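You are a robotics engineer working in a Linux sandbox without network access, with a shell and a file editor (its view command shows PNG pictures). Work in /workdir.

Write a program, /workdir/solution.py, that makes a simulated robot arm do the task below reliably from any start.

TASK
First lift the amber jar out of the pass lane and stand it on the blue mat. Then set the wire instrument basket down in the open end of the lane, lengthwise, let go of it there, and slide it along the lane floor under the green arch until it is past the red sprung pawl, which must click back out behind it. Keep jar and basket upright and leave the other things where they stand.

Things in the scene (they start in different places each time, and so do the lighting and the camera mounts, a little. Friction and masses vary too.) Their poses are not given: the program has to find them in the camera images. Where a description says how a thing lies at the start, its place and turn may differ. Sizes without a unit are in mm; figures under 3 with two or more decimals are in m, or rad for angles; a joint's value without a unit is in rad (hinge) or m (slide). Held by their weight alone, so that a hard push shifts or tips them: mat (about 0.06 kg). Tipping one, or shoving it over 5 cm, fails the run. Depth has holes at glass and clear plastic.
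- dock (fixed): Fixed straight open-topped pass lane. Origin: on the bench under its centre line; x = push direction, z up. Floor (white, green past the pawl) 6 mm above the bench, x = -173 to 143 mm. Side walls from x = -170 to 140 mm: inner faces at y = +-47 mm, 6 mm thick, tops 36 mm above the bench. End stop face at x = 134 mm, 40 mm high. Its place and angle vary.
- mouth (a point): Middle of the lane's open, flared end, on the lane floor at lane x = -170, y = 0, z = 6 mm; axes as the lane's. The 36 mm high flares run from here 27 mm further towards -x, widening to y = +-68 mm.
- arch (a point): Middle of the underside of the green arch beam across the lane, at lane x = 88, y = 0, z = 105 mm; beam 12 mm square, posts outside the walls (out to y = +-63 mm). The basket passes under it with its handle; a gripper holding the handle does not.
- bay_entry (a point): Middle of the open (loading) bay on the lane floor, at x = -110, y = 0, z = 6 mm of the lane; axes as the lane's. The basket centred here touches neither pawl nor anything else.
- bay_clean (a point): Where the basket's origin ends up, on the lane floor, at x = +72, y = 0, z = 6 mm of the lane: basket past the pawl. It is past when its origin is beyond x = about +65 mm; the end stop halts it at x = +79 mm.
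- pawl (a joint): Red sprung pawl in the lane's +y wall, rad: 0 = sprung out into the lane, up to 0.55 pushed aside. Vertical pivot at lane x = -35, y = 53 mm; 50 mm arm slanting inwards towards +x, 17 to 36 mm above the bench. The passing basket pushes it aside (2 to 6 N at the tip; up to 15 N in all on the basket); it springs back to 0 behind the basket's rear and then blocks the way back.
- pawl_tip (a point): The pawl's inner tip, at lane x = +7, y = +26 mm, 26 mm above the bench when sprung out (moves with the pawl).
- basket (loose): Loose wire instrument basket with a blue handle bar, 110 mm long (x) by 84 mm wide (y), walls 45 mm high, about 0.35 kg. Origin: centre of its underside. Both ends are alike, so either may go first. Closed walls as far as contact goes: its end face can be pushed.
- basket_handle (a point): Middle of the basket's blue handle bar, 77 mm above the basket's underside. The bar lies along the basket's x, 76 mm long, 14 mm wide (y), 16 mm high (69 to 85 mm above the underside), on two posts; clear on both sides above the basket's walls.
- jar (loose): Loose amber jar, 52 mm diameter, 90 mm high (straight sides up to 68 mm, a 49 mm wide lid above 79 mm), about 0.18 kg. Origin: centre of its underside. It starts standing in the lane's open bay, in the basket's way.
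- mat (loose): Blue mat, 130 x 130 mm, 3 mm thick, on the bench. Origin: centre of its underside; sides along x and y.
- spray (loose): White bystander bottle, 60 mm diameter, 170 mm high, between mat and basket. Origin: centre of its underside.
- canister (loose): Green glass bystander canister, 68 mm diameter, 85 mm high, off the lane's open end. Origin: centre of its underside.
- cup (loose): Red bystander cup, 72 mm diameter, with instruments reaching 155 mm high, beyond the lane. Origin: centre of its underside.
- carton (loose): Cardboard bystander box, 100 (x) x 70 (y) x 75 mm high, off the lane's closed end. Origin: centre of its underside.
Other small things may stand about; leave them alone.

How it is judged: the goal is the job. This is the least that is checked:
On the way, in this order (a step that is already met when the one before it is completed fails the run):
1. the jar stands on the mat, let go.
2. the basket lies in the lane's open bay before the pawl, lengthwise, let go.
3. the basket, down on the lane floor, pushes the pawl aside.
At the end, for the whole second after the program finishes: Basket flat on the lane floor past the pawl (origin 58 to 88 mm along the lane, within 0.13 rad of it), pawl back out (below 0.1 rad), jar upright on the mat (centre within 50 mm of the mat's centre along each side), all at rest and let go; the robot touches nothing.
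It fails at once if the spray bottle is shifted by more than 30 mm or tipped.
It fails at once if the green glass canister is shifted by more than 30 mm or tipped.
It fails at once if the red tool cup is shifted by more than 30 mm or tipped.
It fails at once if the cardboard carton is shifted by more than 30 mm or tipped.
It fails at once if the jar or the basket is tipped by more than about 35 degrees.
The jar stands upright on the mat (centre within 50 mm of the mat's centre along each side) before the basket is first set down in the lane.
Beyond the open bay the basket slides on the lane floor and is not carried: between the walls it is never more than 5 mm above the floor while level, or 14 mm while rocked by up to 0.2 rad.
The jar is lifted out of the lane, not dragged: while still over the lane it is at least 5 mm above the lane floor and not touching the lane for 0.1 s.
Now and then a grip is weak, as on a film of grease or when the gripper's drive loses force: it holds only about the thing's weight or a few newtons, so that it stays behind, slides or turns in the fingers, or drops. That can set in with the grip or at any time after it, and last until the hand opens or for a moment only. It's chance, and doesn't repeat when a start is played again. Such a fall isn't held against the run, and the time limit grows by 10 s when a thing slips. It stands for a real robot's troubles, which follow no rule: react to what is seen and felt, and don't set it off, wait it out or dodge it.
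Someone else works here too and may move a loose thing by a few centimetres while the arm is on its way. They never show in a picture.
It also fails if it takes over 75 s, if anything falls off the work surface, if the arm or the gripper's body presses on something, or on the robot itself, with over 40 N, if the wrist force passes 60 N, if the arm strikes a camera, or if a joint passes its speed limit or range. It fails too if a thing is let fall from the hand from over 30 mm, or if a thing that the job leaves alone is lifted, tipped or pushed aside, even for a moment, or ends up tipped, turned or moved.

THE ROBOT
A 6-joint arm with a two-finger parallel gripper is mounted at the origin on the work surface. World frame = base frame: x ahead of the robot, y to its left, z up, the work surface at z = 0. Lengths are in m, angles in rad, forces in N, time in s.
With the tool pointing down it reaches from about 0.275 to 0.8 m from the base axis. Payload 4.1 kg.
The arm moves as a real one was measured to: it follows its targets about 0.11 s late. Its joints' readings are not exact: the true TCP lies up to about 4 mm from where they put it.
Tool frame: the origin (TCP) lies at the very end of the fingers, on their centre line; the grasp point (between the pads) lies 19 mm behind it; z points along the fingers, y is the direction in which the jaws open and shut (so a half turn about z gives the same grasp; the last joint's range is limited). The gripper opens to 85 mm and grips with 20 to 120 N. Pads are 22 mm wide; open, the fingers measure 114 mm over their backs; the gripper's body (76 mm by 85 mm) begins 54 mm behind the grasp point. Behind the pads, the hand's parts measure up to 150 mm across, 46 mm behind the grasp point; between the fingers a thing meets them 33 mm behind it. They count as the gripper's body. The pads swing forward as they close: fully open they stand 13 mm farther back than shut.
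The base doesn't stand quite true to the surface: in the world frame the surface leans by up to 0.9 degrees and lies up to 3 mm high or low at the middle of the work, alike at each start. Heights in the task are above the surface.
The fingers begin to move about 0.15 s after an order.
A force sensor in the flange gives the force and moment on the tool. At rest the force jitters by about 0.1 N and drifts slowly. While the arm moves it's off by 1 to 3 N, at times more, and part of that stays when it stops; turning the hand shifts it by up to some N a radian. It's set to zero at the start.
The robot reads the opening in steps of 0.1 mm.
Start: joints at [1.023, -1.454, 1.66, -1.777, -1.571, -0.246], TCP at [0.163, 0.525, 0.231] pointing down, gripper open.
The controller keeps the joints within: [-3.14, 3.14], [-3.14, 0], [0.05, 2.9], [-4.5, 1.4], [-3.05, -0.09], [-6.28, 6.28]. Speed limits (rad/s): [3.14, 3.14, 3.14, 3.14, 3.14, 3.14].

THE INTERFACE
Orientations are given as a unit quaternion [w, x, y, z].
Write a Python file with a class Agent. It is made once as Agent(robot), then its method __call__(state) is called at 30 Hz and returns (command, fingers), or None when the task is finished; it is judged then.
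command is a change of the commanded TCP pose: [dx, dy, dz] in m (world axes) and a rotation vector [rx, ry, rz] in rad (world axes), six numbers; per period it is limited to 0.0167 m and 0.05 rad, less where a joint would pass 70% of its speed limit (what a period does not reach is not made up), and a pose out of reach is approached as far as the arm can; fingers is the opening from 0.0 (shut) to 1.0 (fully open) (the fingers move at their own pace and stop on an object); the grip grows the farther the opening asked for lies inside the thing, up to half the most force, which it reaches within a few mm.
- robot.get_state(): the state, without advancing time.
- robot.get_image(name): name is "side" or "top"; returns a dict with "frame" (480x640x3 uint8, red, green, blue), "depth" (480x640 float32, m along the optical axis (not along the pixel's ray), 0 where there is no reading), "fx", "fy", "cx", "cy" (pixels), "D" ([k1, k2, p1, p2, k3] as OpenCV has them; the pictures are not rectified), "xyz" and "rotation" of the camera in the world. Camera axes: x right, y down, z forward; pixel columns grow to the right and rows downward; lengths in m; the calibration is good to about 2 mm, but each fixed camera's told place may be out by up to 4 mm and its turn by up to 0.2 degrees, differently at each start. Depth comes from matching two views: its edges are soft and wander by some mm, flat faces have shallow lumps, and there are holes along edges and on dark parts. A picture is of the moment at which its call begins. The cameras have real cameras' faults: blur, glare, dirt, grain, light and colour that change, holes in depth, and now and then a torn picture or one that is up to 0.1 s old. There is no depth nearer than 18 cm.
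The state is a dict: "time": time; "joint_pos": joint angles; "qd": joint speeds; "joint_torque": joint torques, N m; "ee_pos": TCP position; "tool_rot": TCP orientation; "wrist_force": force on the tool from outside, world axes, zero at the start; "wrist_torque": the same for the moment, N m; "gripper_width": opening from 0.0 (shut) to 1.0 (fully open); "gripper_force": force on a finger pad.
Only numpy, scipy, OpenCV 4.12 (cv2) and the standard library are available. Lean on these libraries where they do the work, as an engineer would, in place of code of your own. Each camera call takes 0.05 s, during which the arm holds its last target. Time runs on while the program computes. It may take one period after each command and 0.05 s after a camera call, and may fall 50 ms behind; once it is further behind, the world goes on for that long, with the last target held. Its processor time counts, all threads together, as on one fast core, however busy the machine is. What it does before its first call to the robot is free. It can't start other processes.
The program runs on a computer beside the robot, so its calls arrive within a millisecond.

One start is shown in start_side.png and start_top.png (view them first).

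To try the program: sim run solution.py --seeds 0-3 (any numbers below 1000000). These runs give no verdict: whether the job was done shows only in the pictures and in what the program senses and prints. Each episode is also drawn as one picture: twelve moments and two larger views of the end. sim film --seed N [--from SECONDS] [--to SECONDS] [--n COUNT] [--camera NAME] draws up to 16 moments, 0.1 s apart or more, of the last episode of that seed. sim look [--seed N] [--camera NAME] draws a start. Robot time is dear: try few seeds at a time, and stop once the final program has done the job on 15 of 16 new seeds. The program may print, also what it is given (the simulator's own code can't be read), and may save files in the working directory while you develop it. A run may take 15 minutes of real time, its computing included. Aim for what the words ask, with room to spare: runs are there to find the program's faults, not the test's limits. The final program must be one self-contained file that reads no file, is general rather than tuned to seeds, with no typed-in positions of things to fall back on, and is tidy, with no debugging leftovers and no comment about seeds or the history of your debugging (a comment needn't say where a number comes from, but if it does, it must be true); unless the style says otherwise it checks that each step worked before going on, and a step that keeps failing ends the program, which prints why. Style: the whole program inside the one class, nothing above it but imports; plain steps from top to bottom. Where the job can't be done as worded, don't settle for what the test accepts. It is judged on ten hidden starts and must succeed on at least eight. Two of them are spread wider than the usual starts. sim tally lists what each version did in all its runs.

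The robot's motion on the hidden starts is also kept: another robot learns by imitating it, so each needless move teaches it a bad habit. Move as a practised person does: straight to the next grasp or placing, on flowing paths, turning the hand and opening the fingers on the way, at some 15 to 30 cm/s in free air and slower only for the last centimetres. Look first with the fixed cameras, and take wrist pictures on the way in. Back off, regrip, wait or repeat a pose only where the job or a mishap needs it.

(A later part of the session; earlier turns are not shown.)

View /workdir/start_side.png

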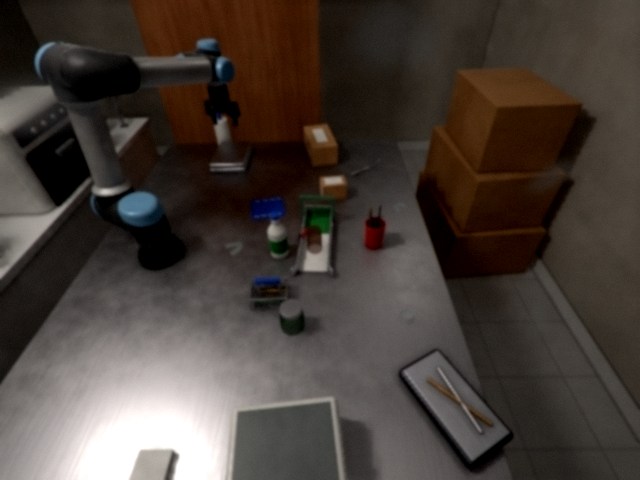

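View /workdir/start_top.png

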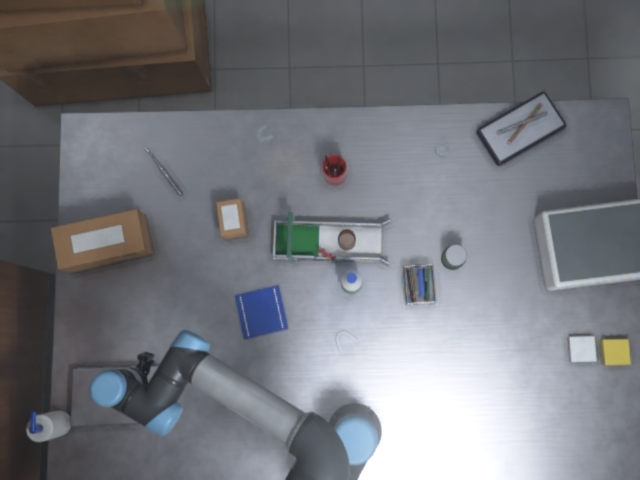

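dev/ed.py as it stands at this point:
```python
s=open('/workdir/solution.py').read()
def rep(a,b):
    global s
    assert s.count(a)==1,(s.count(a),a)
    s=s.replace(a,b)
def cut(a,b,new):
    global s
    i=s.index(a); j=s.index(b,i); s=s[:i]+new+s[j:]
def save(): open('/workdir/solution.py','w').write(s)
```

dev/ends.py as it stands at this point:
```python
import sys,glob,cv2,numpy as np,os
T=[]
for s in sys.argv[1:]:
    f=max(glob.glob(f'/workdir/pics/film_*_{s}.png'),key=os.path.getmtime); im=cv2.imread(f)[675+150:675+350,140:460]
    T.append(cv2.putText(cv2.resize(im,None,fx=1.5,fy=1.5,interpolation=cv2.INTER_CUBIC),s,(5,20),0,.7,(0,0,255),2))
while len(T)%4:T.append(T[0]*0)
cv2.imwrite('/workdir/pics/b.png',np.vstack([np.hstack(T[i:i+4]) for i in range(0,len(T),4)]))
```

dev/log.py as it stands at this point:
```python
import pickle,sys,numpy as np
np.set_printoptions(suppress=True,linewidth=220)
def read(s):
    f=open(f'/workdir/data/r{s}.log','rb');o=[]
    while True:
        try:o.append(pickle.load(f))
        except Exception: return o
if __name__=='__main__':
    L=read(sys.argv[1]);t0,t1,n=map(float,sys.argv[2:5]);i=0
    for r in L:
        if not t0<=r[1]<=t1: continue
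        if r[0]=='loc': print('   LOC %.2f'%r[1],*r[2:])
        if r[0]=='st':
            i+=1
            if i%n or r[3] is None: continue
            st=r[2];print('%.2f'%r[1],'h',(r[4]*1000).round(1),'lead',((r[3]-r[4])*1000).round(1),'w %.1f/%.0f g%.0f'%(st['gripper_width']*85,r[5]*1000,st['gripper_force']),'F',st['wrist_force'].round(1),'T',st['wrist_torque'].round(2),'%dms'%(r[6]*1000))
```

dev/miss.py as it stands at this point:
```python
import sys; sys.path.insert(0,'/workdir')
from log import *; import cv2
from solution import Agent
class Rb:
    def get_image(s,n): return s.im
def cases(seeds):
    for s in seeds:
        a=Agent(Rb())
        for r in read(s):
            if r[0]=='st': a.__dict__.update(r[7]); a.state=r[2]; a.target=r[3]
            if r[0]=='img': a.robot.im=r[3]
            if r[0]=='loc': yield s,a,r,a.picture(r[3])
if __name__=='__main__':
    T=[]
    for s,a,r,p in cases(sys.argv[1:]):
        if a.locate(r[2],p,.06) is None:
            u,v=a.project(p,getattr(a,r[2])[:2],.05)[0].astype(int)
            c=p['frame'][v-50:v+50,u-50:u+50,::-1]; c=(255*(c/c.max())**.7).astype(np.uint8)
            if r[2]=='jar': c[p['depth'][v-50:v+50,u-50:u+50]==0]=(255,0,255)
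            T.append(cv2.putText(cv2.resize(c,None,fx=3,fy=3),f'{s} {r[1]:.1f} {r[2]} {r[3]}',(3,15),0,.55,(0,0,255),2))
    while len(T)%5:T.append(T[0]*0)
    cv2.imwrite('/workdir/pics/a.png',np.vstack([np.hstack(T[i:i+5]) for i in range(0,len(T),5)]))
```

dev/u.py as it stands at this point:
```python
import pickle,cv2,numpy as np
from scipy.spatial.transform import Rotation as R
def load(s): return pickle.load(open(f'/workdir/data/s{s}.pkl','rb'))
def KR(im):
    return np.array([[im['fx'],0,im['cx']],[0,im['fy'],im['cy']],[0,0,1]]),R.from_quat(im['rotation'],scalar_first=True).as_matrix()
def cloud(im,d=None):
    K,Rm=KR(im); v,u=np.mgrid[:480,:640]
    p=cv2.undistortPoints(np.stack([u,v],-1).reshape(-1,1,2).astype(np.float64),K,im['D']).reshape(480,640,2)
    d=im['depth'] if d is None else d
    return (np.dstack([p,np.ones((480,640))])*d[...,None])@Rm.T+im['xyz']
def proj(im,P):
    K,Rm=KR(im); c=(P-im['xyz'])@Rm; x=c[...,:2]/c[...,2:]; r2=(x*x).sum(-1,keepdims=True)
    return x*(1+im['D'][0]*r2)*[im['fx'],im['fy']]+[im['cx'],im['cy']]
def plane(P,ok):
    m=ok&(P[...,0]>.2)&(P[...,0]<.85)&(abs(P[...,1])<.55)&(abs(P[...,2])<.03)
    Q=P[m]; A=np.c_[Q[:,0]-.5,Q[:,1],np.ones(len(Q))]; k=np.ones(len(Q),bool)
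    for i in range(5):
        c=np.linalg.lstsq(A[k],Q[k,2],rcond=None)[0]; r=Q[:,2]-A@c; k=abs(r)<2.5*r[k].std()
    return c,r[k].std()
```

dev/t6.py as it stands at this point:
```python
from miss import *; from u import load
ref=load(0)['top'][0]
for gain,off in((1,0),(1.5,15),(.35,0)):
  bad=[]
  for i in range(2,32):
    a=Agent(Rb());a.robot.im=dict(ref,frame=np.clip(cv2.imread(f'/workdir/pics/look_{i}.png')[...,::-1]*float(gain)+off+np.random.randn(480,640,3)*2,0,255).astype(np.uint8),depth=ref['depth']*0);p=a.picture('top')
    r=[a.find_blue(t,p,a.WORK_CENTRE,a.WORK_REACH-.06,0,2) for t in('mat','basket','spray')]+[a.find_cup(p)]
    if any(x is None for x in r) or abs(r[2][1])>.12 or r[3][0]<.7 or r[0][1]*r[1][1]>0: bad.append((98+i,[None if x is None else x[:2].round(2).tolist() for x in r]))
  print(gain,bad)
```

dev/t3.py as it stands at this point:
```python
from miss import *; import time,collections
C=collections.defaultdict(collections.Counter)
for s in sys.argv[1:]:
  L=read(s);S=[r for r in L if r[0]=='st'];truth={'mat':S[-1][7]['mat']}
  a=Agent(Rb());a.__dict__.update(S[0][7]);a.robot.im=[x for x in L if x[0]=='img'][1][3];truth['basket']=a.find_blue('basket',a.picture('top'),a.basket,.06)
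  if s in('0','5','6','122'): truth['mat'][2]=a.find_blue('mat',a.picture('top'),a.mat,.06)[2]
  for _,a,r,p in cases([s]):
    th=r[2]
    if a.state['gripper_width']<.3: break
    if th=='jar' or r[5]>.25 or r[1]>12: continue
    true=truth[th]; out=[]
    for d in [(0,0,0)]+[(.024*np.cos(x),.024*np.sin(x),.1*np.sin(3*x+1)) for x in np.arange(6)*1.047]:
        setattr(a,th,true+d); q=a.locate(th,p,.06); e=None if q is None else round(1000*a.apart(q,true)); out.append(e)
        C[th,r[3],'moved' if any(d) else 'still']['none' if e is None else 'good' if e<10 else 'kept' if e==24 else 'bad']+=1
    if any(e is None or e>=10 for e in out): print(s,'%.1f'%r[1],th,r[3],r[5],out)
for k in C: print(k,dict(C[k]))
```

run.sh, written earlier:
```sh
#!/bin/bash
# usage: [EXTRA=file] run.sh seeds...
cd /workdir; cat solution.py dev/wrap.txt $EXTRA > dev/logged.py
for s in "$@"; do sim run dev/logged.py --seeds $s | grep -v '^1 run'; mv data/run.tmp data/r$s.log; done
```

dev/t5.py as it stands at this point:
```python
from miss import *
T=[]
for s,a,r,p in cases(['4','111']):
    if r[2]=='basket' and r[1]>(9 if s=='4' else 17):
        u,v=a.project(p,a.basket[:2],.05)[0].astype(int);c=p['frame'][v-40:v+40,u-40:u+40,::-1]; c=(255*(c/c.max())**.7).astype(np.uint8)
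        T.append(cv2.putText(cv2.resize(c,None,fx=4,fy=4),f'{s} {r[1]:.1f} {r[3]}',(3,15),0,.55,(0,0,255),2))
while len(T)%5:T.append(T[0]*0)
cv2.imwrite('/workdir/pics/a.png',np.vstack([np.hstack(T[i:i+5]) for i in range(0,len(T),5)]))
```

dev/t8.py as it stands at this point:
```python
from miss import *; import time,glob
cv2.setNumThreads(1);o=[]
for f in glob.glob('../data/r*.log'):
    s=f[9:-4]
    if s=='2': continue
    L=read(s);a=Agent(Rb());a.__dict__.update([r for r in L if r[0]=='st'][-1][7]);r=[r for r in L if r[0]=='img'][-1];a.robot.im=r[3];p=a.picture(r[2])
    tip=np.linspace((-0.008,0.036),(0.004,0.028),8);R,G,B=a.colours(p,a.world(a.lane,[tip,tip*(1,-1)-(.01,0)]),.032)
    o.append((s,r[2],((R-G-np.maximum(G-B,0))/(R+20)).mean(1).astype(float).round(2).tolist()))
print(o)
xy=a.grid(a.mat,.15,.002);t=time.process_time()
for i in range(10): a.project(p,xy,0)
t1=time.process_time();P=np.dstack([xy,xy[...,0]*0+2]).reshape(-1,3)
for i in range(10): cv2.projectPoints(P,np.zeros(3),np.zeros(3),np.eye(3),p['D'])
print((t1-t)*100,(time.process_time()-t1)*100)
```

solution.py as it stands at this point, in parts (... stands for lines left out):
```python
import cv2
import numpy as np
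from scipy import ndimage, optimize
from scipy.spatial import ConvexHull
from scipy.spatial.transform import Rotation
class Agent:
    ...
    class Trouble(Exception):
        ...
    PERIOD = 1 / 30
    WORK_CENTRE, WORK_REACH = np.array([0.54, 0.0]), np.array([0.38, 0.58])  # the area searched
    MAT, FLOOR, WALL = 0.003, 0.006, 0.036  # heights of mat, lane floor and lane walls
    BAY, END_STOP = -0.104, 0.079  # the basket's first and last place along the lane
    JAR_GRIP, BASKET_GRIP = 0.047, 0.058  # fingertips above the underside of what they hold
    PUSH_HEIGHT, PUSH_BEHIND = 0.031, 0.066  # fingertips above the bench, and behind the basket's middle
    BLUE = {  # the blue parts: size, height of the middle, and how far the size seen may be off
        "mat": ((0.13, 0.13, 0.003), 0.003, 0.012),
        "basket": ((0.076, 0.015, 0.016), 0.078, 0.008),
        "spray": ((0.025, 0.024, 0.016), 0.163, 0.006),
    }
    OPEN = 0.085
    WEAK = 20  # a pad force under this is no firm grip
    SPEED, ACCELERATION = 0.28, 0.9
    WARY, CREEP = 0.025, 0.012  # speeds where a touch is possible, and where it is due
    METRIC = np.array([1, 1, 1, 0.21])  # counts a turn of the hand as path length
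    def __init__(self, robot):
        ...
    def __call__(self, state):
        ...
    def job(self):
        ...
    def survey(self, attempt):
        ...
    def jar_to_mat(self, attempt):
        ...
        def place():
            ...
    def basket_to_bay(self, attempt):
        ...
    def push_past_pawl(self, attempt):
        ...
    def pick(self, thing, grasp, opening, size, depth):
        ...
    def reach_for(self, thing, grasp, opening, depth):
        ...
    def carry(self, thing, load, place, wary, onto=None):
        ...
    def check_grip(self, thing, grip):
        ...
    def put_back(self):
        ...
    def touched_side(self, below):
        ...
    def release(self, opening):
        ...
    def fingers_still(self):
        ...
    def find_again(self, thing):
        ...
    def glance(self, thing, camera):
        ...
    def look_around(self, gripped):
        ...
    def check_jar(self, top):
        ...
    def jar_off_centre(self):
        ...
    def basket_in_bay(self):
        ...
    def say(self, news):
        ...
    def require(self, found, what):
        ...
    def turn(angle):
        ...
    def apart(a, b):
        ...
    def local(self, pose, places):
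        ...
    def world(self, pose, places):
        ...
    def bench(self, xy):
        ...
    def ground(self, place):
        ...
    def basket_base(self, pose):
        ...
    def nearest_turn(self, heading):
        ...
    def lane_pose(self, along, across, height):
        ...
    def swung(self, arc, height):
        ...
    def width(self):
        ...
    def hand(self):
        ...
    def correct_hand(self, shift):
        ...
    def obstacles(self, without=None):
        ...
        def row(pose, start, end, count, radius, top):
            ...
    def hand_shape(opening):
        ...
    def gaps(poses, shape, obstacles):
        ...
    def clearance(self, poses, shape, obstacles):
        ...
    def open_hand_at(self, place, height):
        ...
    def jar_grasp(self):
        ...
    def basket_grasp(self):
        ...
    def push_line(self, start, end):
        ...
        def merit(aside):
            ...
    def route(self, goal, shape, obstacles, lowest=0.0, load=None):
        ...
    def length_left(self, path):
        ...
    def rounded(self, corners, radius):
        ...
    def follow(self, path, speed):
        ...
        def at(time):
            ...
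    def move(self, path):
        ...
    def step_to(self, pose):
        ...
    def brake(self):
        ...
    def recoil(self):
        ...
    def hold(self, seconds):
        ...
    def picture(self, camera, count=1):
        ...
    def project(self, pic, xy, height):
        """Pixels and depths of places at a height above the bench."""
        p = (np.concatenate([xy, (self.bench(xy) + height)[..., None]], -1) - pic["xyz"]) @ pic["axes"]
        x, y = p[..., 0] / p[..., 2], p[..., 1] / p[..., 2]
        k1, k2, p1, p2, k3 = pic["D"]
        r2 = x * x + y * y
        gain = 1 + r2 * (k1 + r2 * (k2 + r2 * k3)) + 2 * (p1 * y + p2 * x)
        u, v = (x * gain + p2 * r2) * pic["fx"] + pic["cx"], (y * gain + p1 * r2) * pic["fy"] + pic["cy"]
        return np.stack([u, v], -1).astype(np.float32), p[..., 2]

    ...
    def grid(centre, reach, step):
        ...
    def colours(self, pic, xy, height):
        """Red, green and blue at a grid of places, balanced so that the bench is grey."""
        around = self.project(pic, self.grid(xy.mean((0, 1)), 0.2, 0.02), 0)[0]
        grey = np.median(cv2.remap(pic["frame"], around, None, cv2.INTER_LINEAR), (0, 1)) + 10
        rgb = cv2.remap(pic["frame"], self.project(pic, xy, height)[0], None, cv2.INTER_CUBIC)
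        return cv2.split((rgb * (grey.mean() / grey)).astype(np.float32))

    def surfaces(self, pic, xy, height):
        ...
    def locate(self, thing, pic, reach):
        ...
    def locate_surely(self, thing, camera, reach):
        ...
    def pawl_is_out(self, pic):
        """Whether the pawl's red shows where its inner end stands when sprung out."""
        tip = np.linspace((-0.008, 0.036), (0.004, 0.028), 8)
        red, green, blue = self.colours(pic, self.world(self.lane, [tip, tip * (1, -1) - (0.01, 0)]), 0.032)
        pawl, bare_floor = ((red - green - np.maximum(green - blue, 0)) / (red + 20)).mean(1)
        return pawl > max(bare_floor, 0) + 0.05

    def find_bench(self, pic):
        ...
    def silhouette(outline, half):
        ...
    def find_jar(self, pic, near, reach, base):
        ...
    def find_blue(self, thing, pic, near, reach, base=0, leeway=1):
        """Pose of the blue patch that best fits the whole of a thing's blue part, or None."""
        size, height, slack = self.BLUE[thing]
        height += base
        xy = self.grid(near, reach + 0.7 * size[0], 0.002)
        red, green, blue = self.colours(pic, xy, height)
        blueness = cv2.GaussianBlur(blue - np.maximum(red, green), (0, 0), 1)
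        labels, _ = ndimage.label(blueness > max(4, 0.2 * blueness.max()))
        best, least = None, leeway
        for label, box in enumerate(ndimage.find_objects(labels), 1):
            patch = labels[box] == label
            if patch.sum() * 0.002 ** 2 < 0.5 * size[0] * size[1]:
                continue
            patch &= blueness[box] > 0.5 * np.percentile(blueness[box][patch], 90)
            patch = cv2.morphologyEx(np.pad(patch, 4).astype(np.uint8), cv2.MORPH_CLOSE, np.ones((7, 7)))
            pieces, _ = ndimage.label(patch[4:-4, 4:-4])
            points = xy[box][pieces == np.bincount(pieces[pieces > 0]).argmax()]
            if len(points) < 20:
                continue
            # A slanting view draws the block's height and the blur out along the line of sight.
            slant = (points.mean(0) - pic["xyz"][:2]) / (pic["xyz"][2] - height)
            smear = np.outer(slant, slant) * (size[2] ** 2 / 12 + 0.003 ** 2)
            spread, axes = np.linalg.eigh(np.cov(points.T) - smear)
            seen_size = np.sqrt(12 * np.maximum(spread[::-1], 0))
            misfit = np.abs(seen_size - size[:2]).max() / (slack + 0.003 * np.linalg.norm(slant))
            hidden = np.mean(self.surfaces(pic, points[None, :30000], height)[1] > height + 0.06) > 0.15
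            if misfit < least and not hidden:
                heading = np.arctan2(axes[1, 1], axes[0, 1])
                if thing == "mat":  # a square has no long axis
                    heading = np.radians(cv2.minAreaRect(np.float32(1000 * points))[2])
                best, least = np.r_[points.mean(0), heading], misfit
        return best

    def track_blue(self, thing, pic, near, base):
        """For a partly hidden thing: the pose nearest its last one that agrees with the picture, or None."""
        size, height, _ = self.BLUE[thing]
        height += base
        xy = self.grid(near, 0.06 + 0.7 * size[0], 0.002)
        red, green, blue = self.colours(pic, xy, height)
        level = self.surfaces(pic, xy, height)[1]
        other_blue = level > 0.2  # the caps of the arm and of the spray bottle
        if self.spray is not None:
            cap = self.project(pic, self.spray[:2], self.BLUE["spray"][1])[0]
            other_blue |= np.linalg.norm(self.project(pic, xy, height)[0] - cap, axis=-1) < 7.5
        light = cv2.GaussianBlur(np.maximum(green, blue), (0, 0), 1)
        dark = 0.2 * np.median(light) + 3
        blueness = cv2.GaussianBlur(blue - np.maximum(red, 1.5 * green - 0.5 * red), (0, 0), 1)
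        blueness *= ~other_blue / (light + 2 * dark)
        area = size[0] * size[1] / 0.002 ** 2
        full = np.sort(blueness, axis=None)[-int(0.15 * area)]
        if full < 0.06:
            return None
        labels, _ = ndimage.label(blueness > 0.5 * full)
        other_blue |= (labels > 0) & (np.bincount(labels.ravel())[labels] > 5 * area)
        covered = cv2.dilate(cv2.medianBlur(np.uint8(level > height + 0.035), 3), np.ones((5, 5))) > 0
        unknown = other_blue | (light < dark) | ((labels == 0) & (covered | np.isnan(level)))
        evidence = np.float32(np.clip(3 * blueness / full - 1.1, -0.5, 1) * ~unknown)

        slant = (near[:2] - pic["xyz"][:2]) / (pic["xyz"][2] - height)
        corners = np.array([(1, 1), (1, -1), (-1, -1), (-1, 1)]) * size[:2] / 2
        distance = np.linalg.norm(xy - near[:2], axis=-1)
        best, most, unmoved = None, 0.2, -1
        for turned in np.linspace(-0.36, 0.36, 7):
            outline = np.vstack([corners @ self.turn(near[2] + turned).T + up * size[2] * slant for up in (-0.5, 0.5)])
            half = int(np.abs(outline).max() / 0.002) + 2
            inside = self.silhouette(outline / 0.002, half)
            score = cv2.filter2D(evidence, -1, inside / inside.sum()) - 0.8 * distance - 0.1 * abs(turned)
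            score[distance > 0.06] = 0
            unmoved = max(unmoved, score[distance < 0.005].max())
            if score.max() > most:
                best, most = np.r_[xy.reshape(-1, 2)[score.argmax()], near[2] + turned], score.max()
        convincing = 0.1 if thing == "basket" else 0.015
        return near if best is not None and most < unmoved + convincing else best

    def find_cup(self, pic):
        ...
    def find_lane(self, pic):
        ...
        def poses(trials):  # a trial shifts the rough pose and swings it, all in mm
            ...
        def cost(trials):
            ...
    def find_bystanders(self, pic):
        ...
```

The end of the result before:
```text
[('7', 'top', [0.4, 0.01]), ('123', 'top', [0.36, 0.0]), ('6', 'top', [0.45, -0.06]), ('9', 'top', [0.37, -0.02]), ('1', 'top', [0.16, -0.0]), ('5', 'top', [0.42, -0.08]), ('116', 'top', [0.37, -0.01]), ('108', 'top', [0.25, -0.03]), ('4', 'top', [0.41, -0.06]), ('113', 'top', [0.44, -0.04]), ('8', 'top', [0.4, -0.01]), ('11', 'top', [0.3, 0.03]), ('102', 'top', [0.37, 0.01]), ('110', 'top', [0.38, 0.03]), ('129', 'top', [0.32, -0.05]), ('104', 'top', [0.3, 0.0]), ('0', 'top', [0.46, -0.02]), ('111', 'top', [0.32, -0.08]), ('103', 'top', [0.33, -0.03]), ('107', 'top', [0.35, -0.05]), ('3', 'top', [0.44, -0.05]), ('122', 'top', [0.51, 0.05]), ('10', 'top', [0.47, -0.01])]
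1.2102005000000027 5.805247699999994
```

```bash
cd /workdir/dev; python3 - <<'E'
from ed import *
rep('"""Pixels and depths of places at a height above the bench."""','"""Pixels and depths of places at a height above the bench (cv2.projectPoints is too slow for grids)."""')
save()
E
cd ..; sim run solution.py --seeds 5000-5003 | grep -v drawn;  sim run solution.py --seeds 5004-5007 | grep -v drawn; python3 dev/ends.py $(seq 5000 5007)
```

View /workdir/pics/b.png

```text
seed 5000: ran (22.75 s, 0.15 s of it while the program computed)
  peaks (forces smoothed over 0.04 s; joint_speed as a share of its limit): {'wrist_N': 11.23, 'joint_speed': 0.27}; upsets: ['mat was moved 32 mm at 4.8 s']
  printed:
    5.5 s: the mat has moved by 27 mm
    Done: the jar is on the mat, the basket is past the pawl and the pawl is back out.
seed 5001: ran (21.96 s, 0.17 s of it while the program computed)
  peaks (forces smoothed over 0.04 s; joint_speed as a share of its limit): {'wrist_N': 10.6, 'joint_speed': 0.24}
  printed:
    Done: the jar is on the mat, the basket is past the pawl and the pawl is back out.
seed 5002: ran (20.57 s, 0.16 s of it while the program computed)
  peaks (forces smoothed over 0.04 s; joint_speed as a share of its limit): {'wrist_N': 10.12, 'joint_speed': 0.23}; upsets: ['mat was moved 31 mm at 1.2 s']
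  printed:
    Done: the jar is on the mat, the basket is past the pawl and the pawl is back out.
seed 5003: ran (21.35 s, 0.13 s of it while the program computed)
  peaks (forces smoothed over 0.04 s; joint_speed as a share of its limit): {'wrist_N': 15.95, 'joint_speed': 0.34}; upsets: ['mat was moved 25 mm at 1.5 s']
  printed:
    Done: the jar is on the mat, the basket is past the pawl and the pawl is back out.
4 run
seed 5004: ran (22.06 s, 0.21 s of it while the program computed)
  peaks (forces smoothed over 0.04 s; joint_speed as a share of its limit): {'wrist_N': 10.19, 'joint_speed': 0.28}
  printed:
    Done: the jar is on the mat, the basket is past the pawl and the pawl is back out.
seed 5005: ran (28.42 s, 0.15 s of it while the program computed)
  peaks (forces smoothed over 0.04 s; joint_speed as a share of its limit): {'wrist_N': 9.87, 'joint_speed': 0.39}
  printed:
    12.6 s: basket_to_bay failed: the fingers shut to 0 mm and missed the basket
    Done: the jar is on the mat, the basket is past the pawl and the pawl is back out.
seed 5006: ran (21.47 s, 0.15 s of it while the program computed)
  peaks (forces smoothed over 0.04 s; joint_speed as a share of its limit): {'wrist_N': 11.24, 'joint_speed': 0.29}
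  printed:
    Done: the jar is on the mat, the basket is past the pawl and the pawl is back out.
seed 5007: ran (22.5 s, 0.12 s of it while the program computed)
  peaks (forces smoothed over 0.04 s; joint_speed as a share of its limit): {'wrist_N': 10.41, 'joint_speed': 0.26}
  printed:
    Done: the jar is on the mat, the basket is past the pawl and the pawl is back out.
4 run
```

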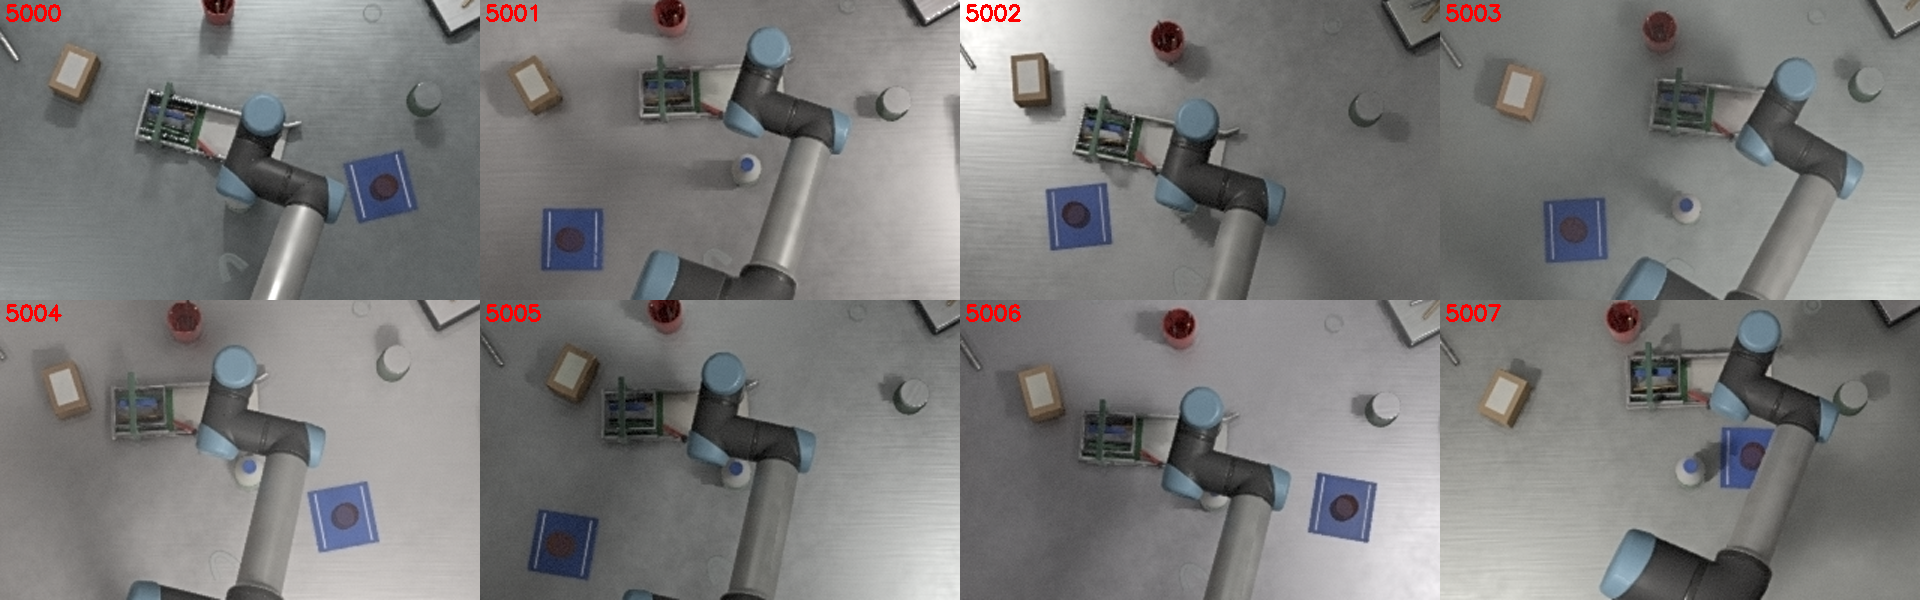

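```bash
cd /workdir; sim film --seed 5005 --from 0 --to 16 --n 9 --camera top; dev/run.sh 5005; python3 dev/log.py 5005 0 99 9999; cd dev; cat > t5.py <<'E'
from miss import *
T=[]
for s,a,r,p in cases(['5005']):
    if r[2]=='basket':
        u,v=a.project(p,a.basket[:2],.08)[0].astype(int);c=p['frame'][v-50:v+50,u-50:u+50,::-1]; c=(255*(c/c.max())**.7).astype(np.uint8);print(a.basket)
        T.append(cv2.putText(cv2.resize(c,None,fx=3.5,fy=3.5),f'{s} {r[1]:.1f} {r[3]}',(3,15),0,.55,(0,0,255),2))
while len(T)%4:T.append(T[0]*0)
cv2.imwrite('/workdir/pics/a.png',np.vstack([np.hstack(T[i:i+4]) for i in range(0,len(T),4)]))
E
python3 t5.py
```

View /workdir/pics/a.png

```text
picture: /workdir/pics/part_1_5005.png
seed 5005: ran (22.82 s, 0.1 s of it while the program computed)
  peaks (forces smoothed over 0.04 s; joint_speed as a share of its limit): {'wrist_N': 9.86, 'joint_speed': 0.3}
  printed:
    shift [-2.3 -0.1]
    touch jar early 0.2 t 7.2
    shift [-2.4 -0.1]
    touch basket early -0.8 t 15.9
    Done: the jar is on the mat, the basket is past the pawl and the pawl is back out.
seed 5005 drawn, picture: /workdir/pics/film_55_5005.png
   LOC 2.32 jar top [0. 0.] 0.12 0.141
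   LOC 2.67 jar side [0.6 0.9] 0.028 0.125
   LOC 3.45 mat top [-0.6 -0.1  2.1] 0.388 0.055
   LOC 3.45 basket top [ 0.  -0.1  2.2] 0.492 0.055
   LOC 5.47 mat top [0. 0. 0.] 0.094 0.109
   LOC 10.25 basket top [0. 0. 0.] 0.117 0.112
   LOC 10.63 basket side [0. 0. 0.] 0.024 0.109
   LOC 11.28 mat top [ 0.5 -1.6 -6.5] 0.738 0.061
   LOC 11.28 jar top [-2.4 -1.8] 0.738 0.061
[ 0.40098592 -0.383277   -2.39147895]
[ 0.40098592 -0.383277   -2.39147895]
[ 0.40098592 -0.383277   -2.39147895]
```

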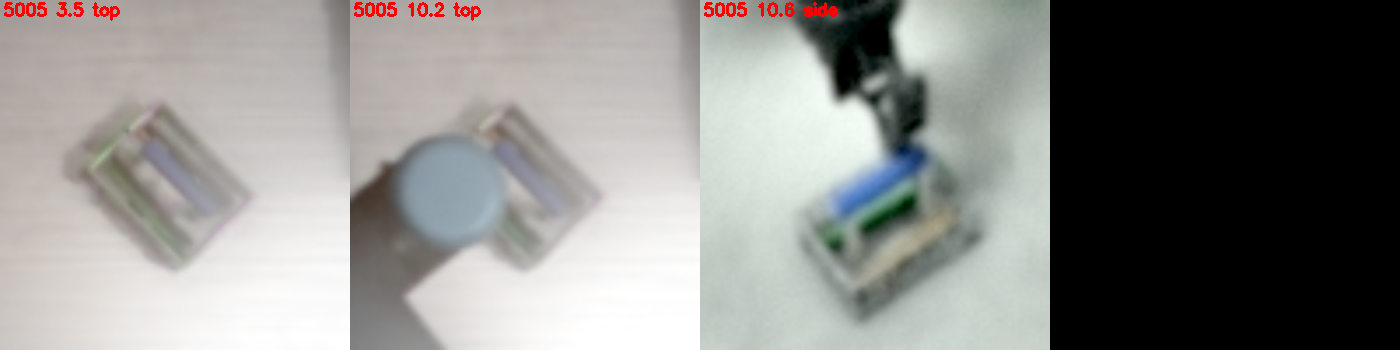

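View /workdir/pics/part_1_5005.png

```bash
cd /workdir/dev; cat > t9.py <<'E'
from miss import *
L=read(5005);a=Agent(Rb());a.__dict__.update([r for r in L if r[0]=='st'][0][7]);T=[]
for r in [r for r in L if r[0]=='img' and r[2]=='top'][:4]:
    a.robot.im=r[3];p=a.picture('top');print(a.find_blue('basket',p,a.WORK_CENTRE,a.WORK_REACH-.06,0,2))
    R,G,B=a.colours(p,a.grid(a.WORK_CENTRE,a.WORK_REACH,.002),.078);b=cv2.GaussianBlur(B-np.maximum(R,G),(0,0),1);print(b.max(),b[90:110,110:130].max())
    T.append(np.vstack([np.clip(np.dstack([B,G,R]),0,255),np.dstack([np.clip(b/b.max()*600+60,0,255)]*3)]))
cv2.imwrite('../pics/a.png',np.hstack(T).astype(np.uint8))
E
python3 t9.py
```

View /workdir/pics/a.png

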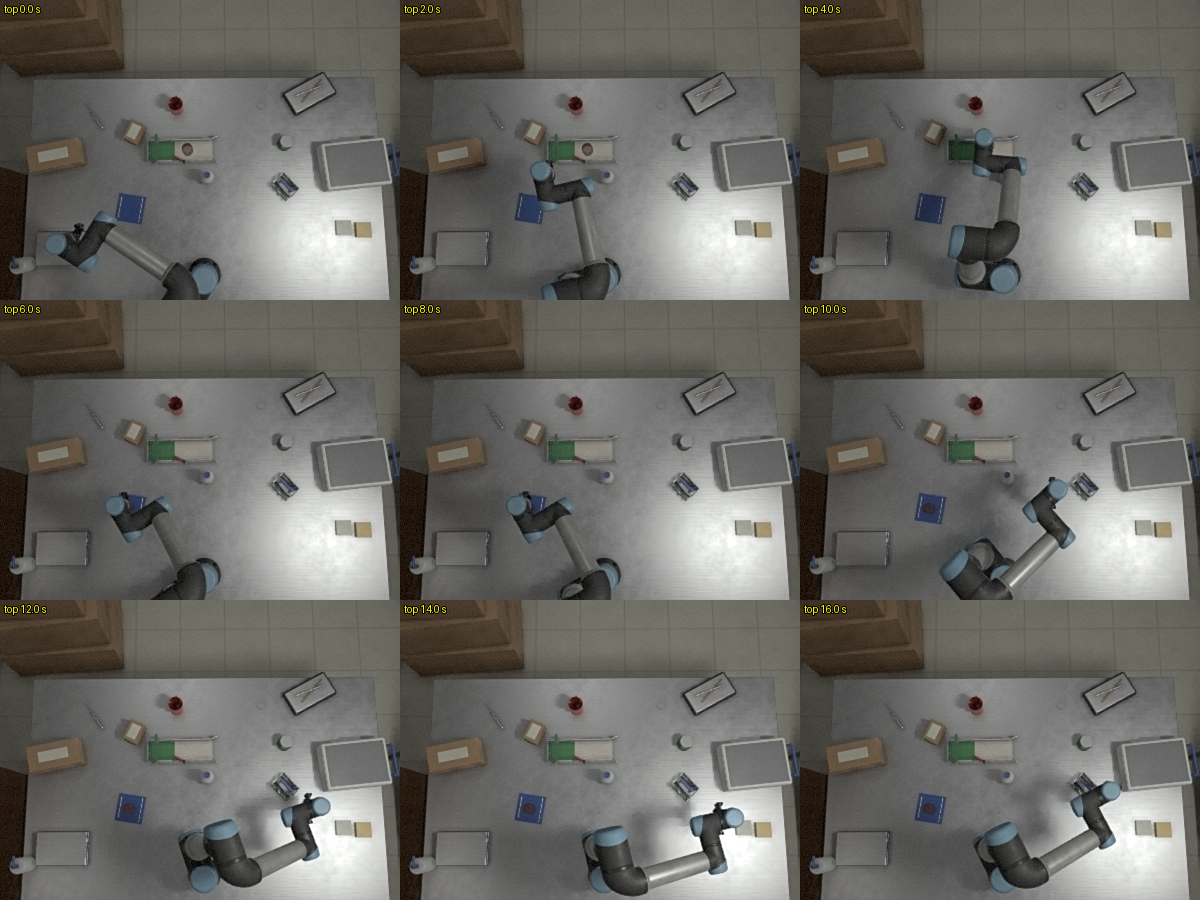

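```text
[ 0.40130144 -0.38296651 -2.38491533]
50.844788 22.656775
[ 0.40138916 -0.38276847 -2.38782637]
50.868824 21.855331
[ 0.40021525 -0.38405381 -2.38791824]
50.78925 22.919218
[ 0.40187192 -0.38265025 -2.39285796]
41.0156 21.402376
```

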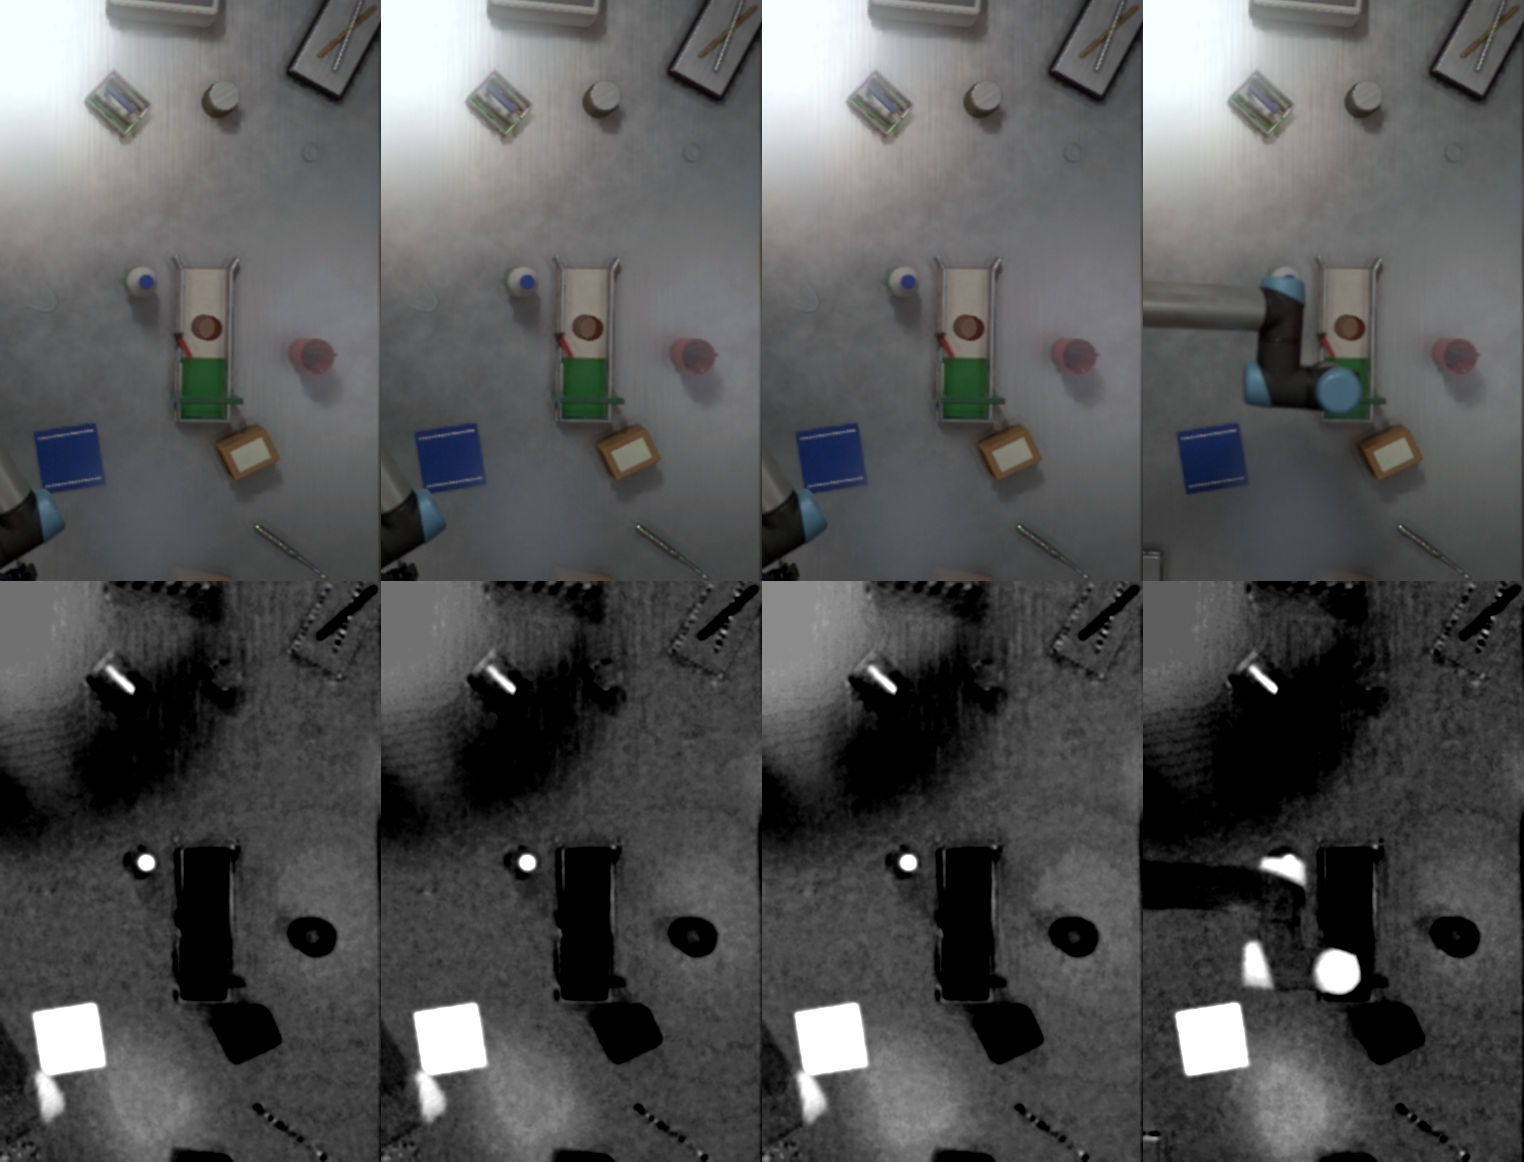

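```bash
cd /workdir/dev; cp ../solution.py old.py; python3 - <<'E'
from ed import *
rep('''        return cv2.split((rgb * (grey.mean() / grey)).astype(np.float32))
''','''        gain = grey.mean() / grey
        white = np.clip((rgb.min(-1, keepdims=True) - 215.0) / 25, 0, 1)  # glare has no colour to balance
        return cv2.split(np.float32(rgb * gain * (1 - white) + 255 * white))
''')
cut("        labels, _ = ndimage.label(blueness > max(4","    def track_blue",'''        blueness[blueness < 0.05 * blue] = 0
        best, least = None, leeway
        for share in (0.2, 0.08, 0.4):
            for points in self.patches(xy, blueness, max(4, share * blueness.max()), 0.5 * size[0] * size[1]):
                # A slanting view draws the part's height and the blur out along the line of sight.
                slant = (points.mean(0) - pic["xyz"][:2]) / (pic["xyz"][2] - height)
                smear = np.outer(slant, slant) * (size[2] ** 2 / 12 + 0.003 ** 2)
                spread, axes = np.linalg.eigh(np.cov(points.T) - smear)
                seen_size = np.sqrt(12 * np.maximum(spread[::-1], 0))
                misfit = np.abs(seen_size - size[:2]).max() / (slack + 0.003 * np.linalg.norm(slant))
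                if misfit >= least:
                    continue
                level = self.surfaces(pic, points[None, ::2], height)[1]
                if np.mean(level > height + 0.06) > 0.15 or np.mean(level < height - 0.055) > 0.6:
                    continue
                heading = np.arctan2(axes[1, 1], axes[0, 1])
                if thing == "mat":  # a square has no long axis
                    heading = np.radians(cv2.minAreaRect(np.float32(1000 * points))[2])
                best, least = np.r_[points.mean(0), heading], misfit
            if least <= 1:
                break
        return best

    @staticmethod
    def patches(xy, strength, threshold, least_area):
        """The places in each patch of a 2 mm grid that passes the threshold, cut at half its own strength."""
        labels, _ = ndimage.label(strength > threshold)
        for label, box in enumerate(ndimage.find_objects(labels), 1):
            patch = labels[box] == label
            if patch.sum() * 0.002 ** 2 < least_area:
                continue
            patch &= strength[box] > 0.5 * np.percentile(strength[box][patch], 90)
            patch = cv2.morphologyEx(np.uint8(np.pad(patch, 4)), cv2.MORPH_CLOSE, np.ones((7, 7)))
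            pieces, _ = ndimage.label(patch[4:-4, 4:-4])
            points = xy[box][pieces == np.bincount(pieces[pieces > 0]).argmax()]
            if len(points) * 0.002 ** 2 >= least_area:
                yield points

''')
rep("max(bare_floor, 0) + 0.05","max(bare_floor, 0) + 0.06")
save()
E
cat > t10.py <<'E'
from miss import *; import glob,old,time
from u import load
sets=[]
for f in glob.glob('../data/r*.log'):
    s=f[9:-4];sets.append((s,[r[3] for r in read(s) if r[0]=='img'][:3]))
for s in(115,120): sets.append((s,load(s)['top'][:3]))
for cls in(old.Agent,Agent):
  n=0;none=[];wrong=[];t=time.process_time()
  for s,I in sets:
    a=cls(Rb());a.plane=np.array([-.008,.009,.002]);a.robot.im=min(I,key=lambda i:abs(i['frame'].mean()-110));p=a.picture('top')
    ref={t:a.find_blue(t,p,a.WORK_CENTRE,a.WORK_REACH-.06,0,2) for t in('mat','basket','spray')};im=a.robot.im;rg=np.random.default_rng(1)
    for k in range(60 if s=='5005' else 6):
        g=rg.uniform(.5,1.6 if im['frame'].mean()<150 else 1.2)*rg.uniform(.92,1.08,3);a.robot.im=dict(im,frame=np.clip(im['frame']*g,0,255).astype(np.uint8));p=a.picture('top')
        for th in ref:
          for q in(a.find_blue(th,p,a.WORK_CENTRE,a.WORK_REACH-.06,0,2),a.find_blue(th,p,ref[th],.06)):
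            n+=1
            if q is None: none.append((s,th,n%2))
            elif a.apart(q,ref[th])>.007: wrong.append((s,th,n%2,q[:2].round(2).tolist()))
  from collections import Counter
  print(cls.__module__,n,'none',dict(Counter(none)),'wrong',wrong)
E
python3 t10.py; python3 t6.py; python3 t3.py 0 5 6 1 3 104 123 129 11 4 9 108 111 5005 7 8 10 110 116
```

```text
old 1296 none {('5005', 'basket', 0): 9} wrong []
solution 1296 none {('5005', 'basket', 0): 5} wrong []
1 []
1.5 [(110, [[0.41, 0.26], None, [0.41, -0.02], [0.76, 0.07]])]
0.35 []
5 11.0 basket side 0.019 [0, 6, 6, 6, 6, 5, 24]
6 9.7 basket side 0.012 [0, 12, 14, 24, 13, None, 14]
1 5.7 mat top 0.083 [0, 24, 4, 1, 3, 3, 5]
3 10.1 basket side 0.023 [None, None, None, None, None, None, None]
123 6.0 mat top 0.076 [0, 6, 4, 7, 24, 9, 5]
11 4.0 mat top 0.196 [None, None, None, None, None, None, None]
11 5.3 mat top 0.08 [None, None, None, None, None, None, None]
11 10.1 basket side 0.022 [10, 10, 10, 9, 10, 3, 3]
4 10.5 basket side 0.017 [0, 8, 8, 22, 13, 7, 24]
4 10.5 basket side 0.017 [0, 6, 3, 14, 4, 7, 5]
9 6.1 mat top 0.055 [0, 4, 2, 6, 24, 6, 3]
8 3.7 mat top 0.203 [16, 14, 17, 15, 16, 24, 16]
8 5.1 mat top 0.094 [0, 24, 4, 2, 2, 2, 4]
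8 5.1 mat top 0.094 [0, 24, 4, 4, 2, 4, 4]
8 9.1 basket side 0.02 [10, 11, 10, 9, 10, 10, 11]
('mat', 'top', 'still') {'good': 26, 'none': 2, 'bad': 1}
('mat', 'top', 'moved') {'good': 151, 'kept': 6, 'none': 12, 'bad': 5}
('basket', 'top', 'still') {'good': 24}
('basket', 'top', 'moved') {'good': 144}
('basket', 'side', 'still') {'good': 16, 'none': 1, 'bad': 2}
('basket', 'side', 'moved') {'good': 89, 'kept': 3, 'bad': 15, 'none': 7}
```

```bash
cd /workdir/dev; cat > t11.py <<'E'
from miss import *; import glob,old
from collections import Counter
sets=[(f[9:-4],[r[3] for r in read(f[9:-4]) if r[0]=='img' and r[2]=='top'][:5]) for f in glob.glob('../data/r*.log')]
for cls in(old.Agent,Agent):
  n=0;wrong=[];tr=[]
  for s,I in sets:
    a=cls(Rb());a.__dict__.update({k:v for k,v in [r for r in read(s) if r[0]=='st'][0][7].items()});a.robot.im=I[0];p=a.picture('top')
    ref=a.find_blue('basket',p,a.WORK_CENTRE,a.WORK_REACH-.06,0,2);u,v=a.project(p,ref[:2],.08)[0].astype(int);rg=np.random.default_rng(1)
    for k in range(400 if s=='5005' else 25):
        im=I[k%5];f=np.clip(im['frame']*rg.uniform(.8,1.7)*rg.uniform(.88,1.12,3),0,255).astype(np.uint8)
        f[v-17:v+17,u-17:u+17,2]=f[v-17:v+17,u-17:u+17,0]*.8
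        a.robot.im=dict(im,frame=f);p=a.picture('top');q=a.find_blue('basket',p,a.WORK_CENTRE,a.WORK_REACH-.06,0,2);n+=1
        if q is not None: wrong.append((s,k%5,*q[:2].round(2).tolist()))
        if k%3==0:
            q=a.track_blue('basket',p,ref,0)
            if q is not None and a.apart(q,ref)>.006: tr.append(s)
  print(cls.__module__,n,len(wrong),wrong[:30],'tracker',Counter(tr))
E
python3 t11.py
```

```text
old 1000 16 [('2', 4, 0.49, -0.21), ('2', 4, 0.38, 0.52), ('9', 0, 0.79, -0.4), ('116', 0, 0.41, 0.16), ('116', 0, 0.84, -0.47), ('116', 1, 0.9, 0.28), ('116', 1, 0.84, -0.47), ('108', 1, 0.26, -0.35), ('11', 0, 0.41, -0.28), ('11', 0, 0.41, -0.29), ('11', 3, 0.75, -0.43), ('102', 1, 0.56, -0.05), ('102', 1, 0.39, -0.55), ('110', 1, 0.88, -0.42), ('10', 0, 0.34, 0.26), ('10', 1, 0.26, 0.43)] tracker Counter({'0': 1})
solution 1000 9 [('9', 0, 0.85, -0.48), ('116', 0, 0.84, -0.47), ('116', 1, 0.84, -0.47), ('4', 0, 0.84, -0.47), ('102', 1, 0.56, -0.05), ('102', 1, 0.43, -0.25), ('10', 0, 0.87, -0.56), ('10', 1, 0.26, 0.43), ('10', 2, 0.26, 0.43)] tracker Counter({'0': 1})
```

```bash
cd /workdir/dev; cat > t12.py <<'E'
from miss import *; import glob
sets=[(f[9:-4],[r[3] for r in read(f[9:-4]) if r[0]=='img' and r[2]=='top'][:5]) for f in glob.glob('../data/r*.log')]
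def feat(a,p,q):
    g=lambda r,c=(0,0):a.world(q,a.grid(np.array(c,float),r,.002))
    def ch(xy): R,G,B=a.colours(p,xy,.078);return np.median((B-np.maximum(R,1.5*G-.5*R))/(B+10))
    lv=lambda xy:np.nanmedian(np.r_[a.surfaces(p,xy,.05)[1].ravel(),0])
    return np.round([ch(g((.03,.004))),max(ch(g((.03,.004),(0,y))) for y in(-.018,.018)),min(lv(g((.05,.02),(0,y))) for y in(-.02,.02))-lv(g(.15)),lv(g((.05,.04)))-lv(g(.15))],3).astype(float)
T=[];F=[]
for s,I in sets:
    a=Agent(Rb());a.__dict__.update([r for r in read(s) if r[0]=='st'][0][7]);a.robot.im=I[0];p=a.picture('top')
    ref=a.find_blue('basket',p,a.WORK_CENTRE,a.WORK_REACH-.06,0,2);u,v=a.project(p,ref[:2],.08)[0].astype(int);rg=np.random.default_rng(1);t=[]
    for k in range(40):
        im=I[k%5 if k<25 else k%3];f=np.clip(im['frame']*rg.uniform(.8,1.7)*rg.uniform(.88,1.12,3),0,255).astype(np.uint8)
        a.robot.im=dict(im,frame=f)
        if k%5<3:t.append(feat(a,a.picture('top'),ref))
        f[v-17:v+17,u-17:u+17,2]=f[v-17:v+17,u-17:u+17,0]*.8
        p=a.picture('top');q=a.find_blue('basket',p,a.WORK_CENTRE,a.WORK_REACH-.06,0,2)
        if q is not None: print('F',s,q.round(2),feat(a,p,q))
    T+=t
    if np.min(t,0)[0]<.15: print('T',s,np.min(t,0),np.median(t,0))
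print(np.percentile(T,[0,1,5,50,99,100],0))
E
python3 t12.py
```

```text
T 7 [-0.077 -0.312  0.011  0.013] [ 0.359  -0.0845  0.012   0.014 ]
F 123 [ 0.85 -0.4   2.32] [0.061 0.04  0.002 0.009]
F 9 [ 0.85 -0.48  2.03] [0.049 0.    0.022 0.024]
T 9 [-0.066 -0.146  0.012  0.012] [ 0.171 -0.024  0.014  0.014]
F 5 [ 0.84 -0.47  2.09] [ 0.004 -0.004  0.025  0.026]
F 116 [ 0.84 -0.47  1.97] [0.04  0.    0.031 0.032]
F 116 [ 0.84 -0.47  1.98] [-0.005  0.     0.026  0.028]
T 116 [-0.143 -0.145  0.012  0.012] [0.084 0.    0.012 0.014]
T 5005 [ 0.062 -0.117  0.01   0.013] [ 0.1205 -0.029   0.01    0.013 ]
T 108 [ 0.043 -0.186  0.012  0.015] [ 0.33   -0.0075  0.013   0.016 ]
F 4 [ 0.84 -0.47  1.93] [-0.019  0.     0.029  0.03 ]
T 4 [ 0.068 -0.41   0.014  0.016] [ 0.226  -0.1555  0.016   0.016 ]
T 113 [ 0.081 -0.232  0.016  0.017] [ 0.297 -0.066  0.017  0.021]
T 11 [-0.126 -0.355  0.005  0.011] [ 0.172  -0.1395  0.016   0.019 ]
F 102 [ 0.56 -0.05  1.37] [0.105 0.    0.001 0.003]
F 102 [ 0.43 -0.25  1.55] [ 0.115  0.    -0.002  0.002]
F 102 [ 0.56 -0.05  1.37] [0.052 0.    0.    0.003]
T 102 [-0.085 -0.199  0.009  0.01 ] [ 0.2565 -0.051   0.012   0.013 ]
T 110 [ 0.    -0.095  0.008  0.012] [ 0.2315 -0.0435  0.008   0.013 ]
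T 0 [ 0.072 -0.116  0.01   0.014] [0.3065 0.0145 0.013  0.014 ]
F 10 [ 0.87 -0.56  2.33] [ 0.017 -0.036  0.032  0.032]
F 10 [0.26 0.43 0.97] [ 0.002 -0.007 -0.003  0.017]
F 10 [0.26 0.43 0.98] [-0.004 -0.004 -0.002  0.494]
[[-0.143   -0.685    0.005    0.007  ]
 [-0.06602 -0.66405  0.005    0.007  ]
 [ 0.043   -0.5171   0.007    0.011  ]
 [ 0.33    -0.048    0.012    0.014  ]
 [ 0.43301  0.06002  0.02     0.021  ]
 [ 0.442    0.138    0.02     0.021  ]]
```

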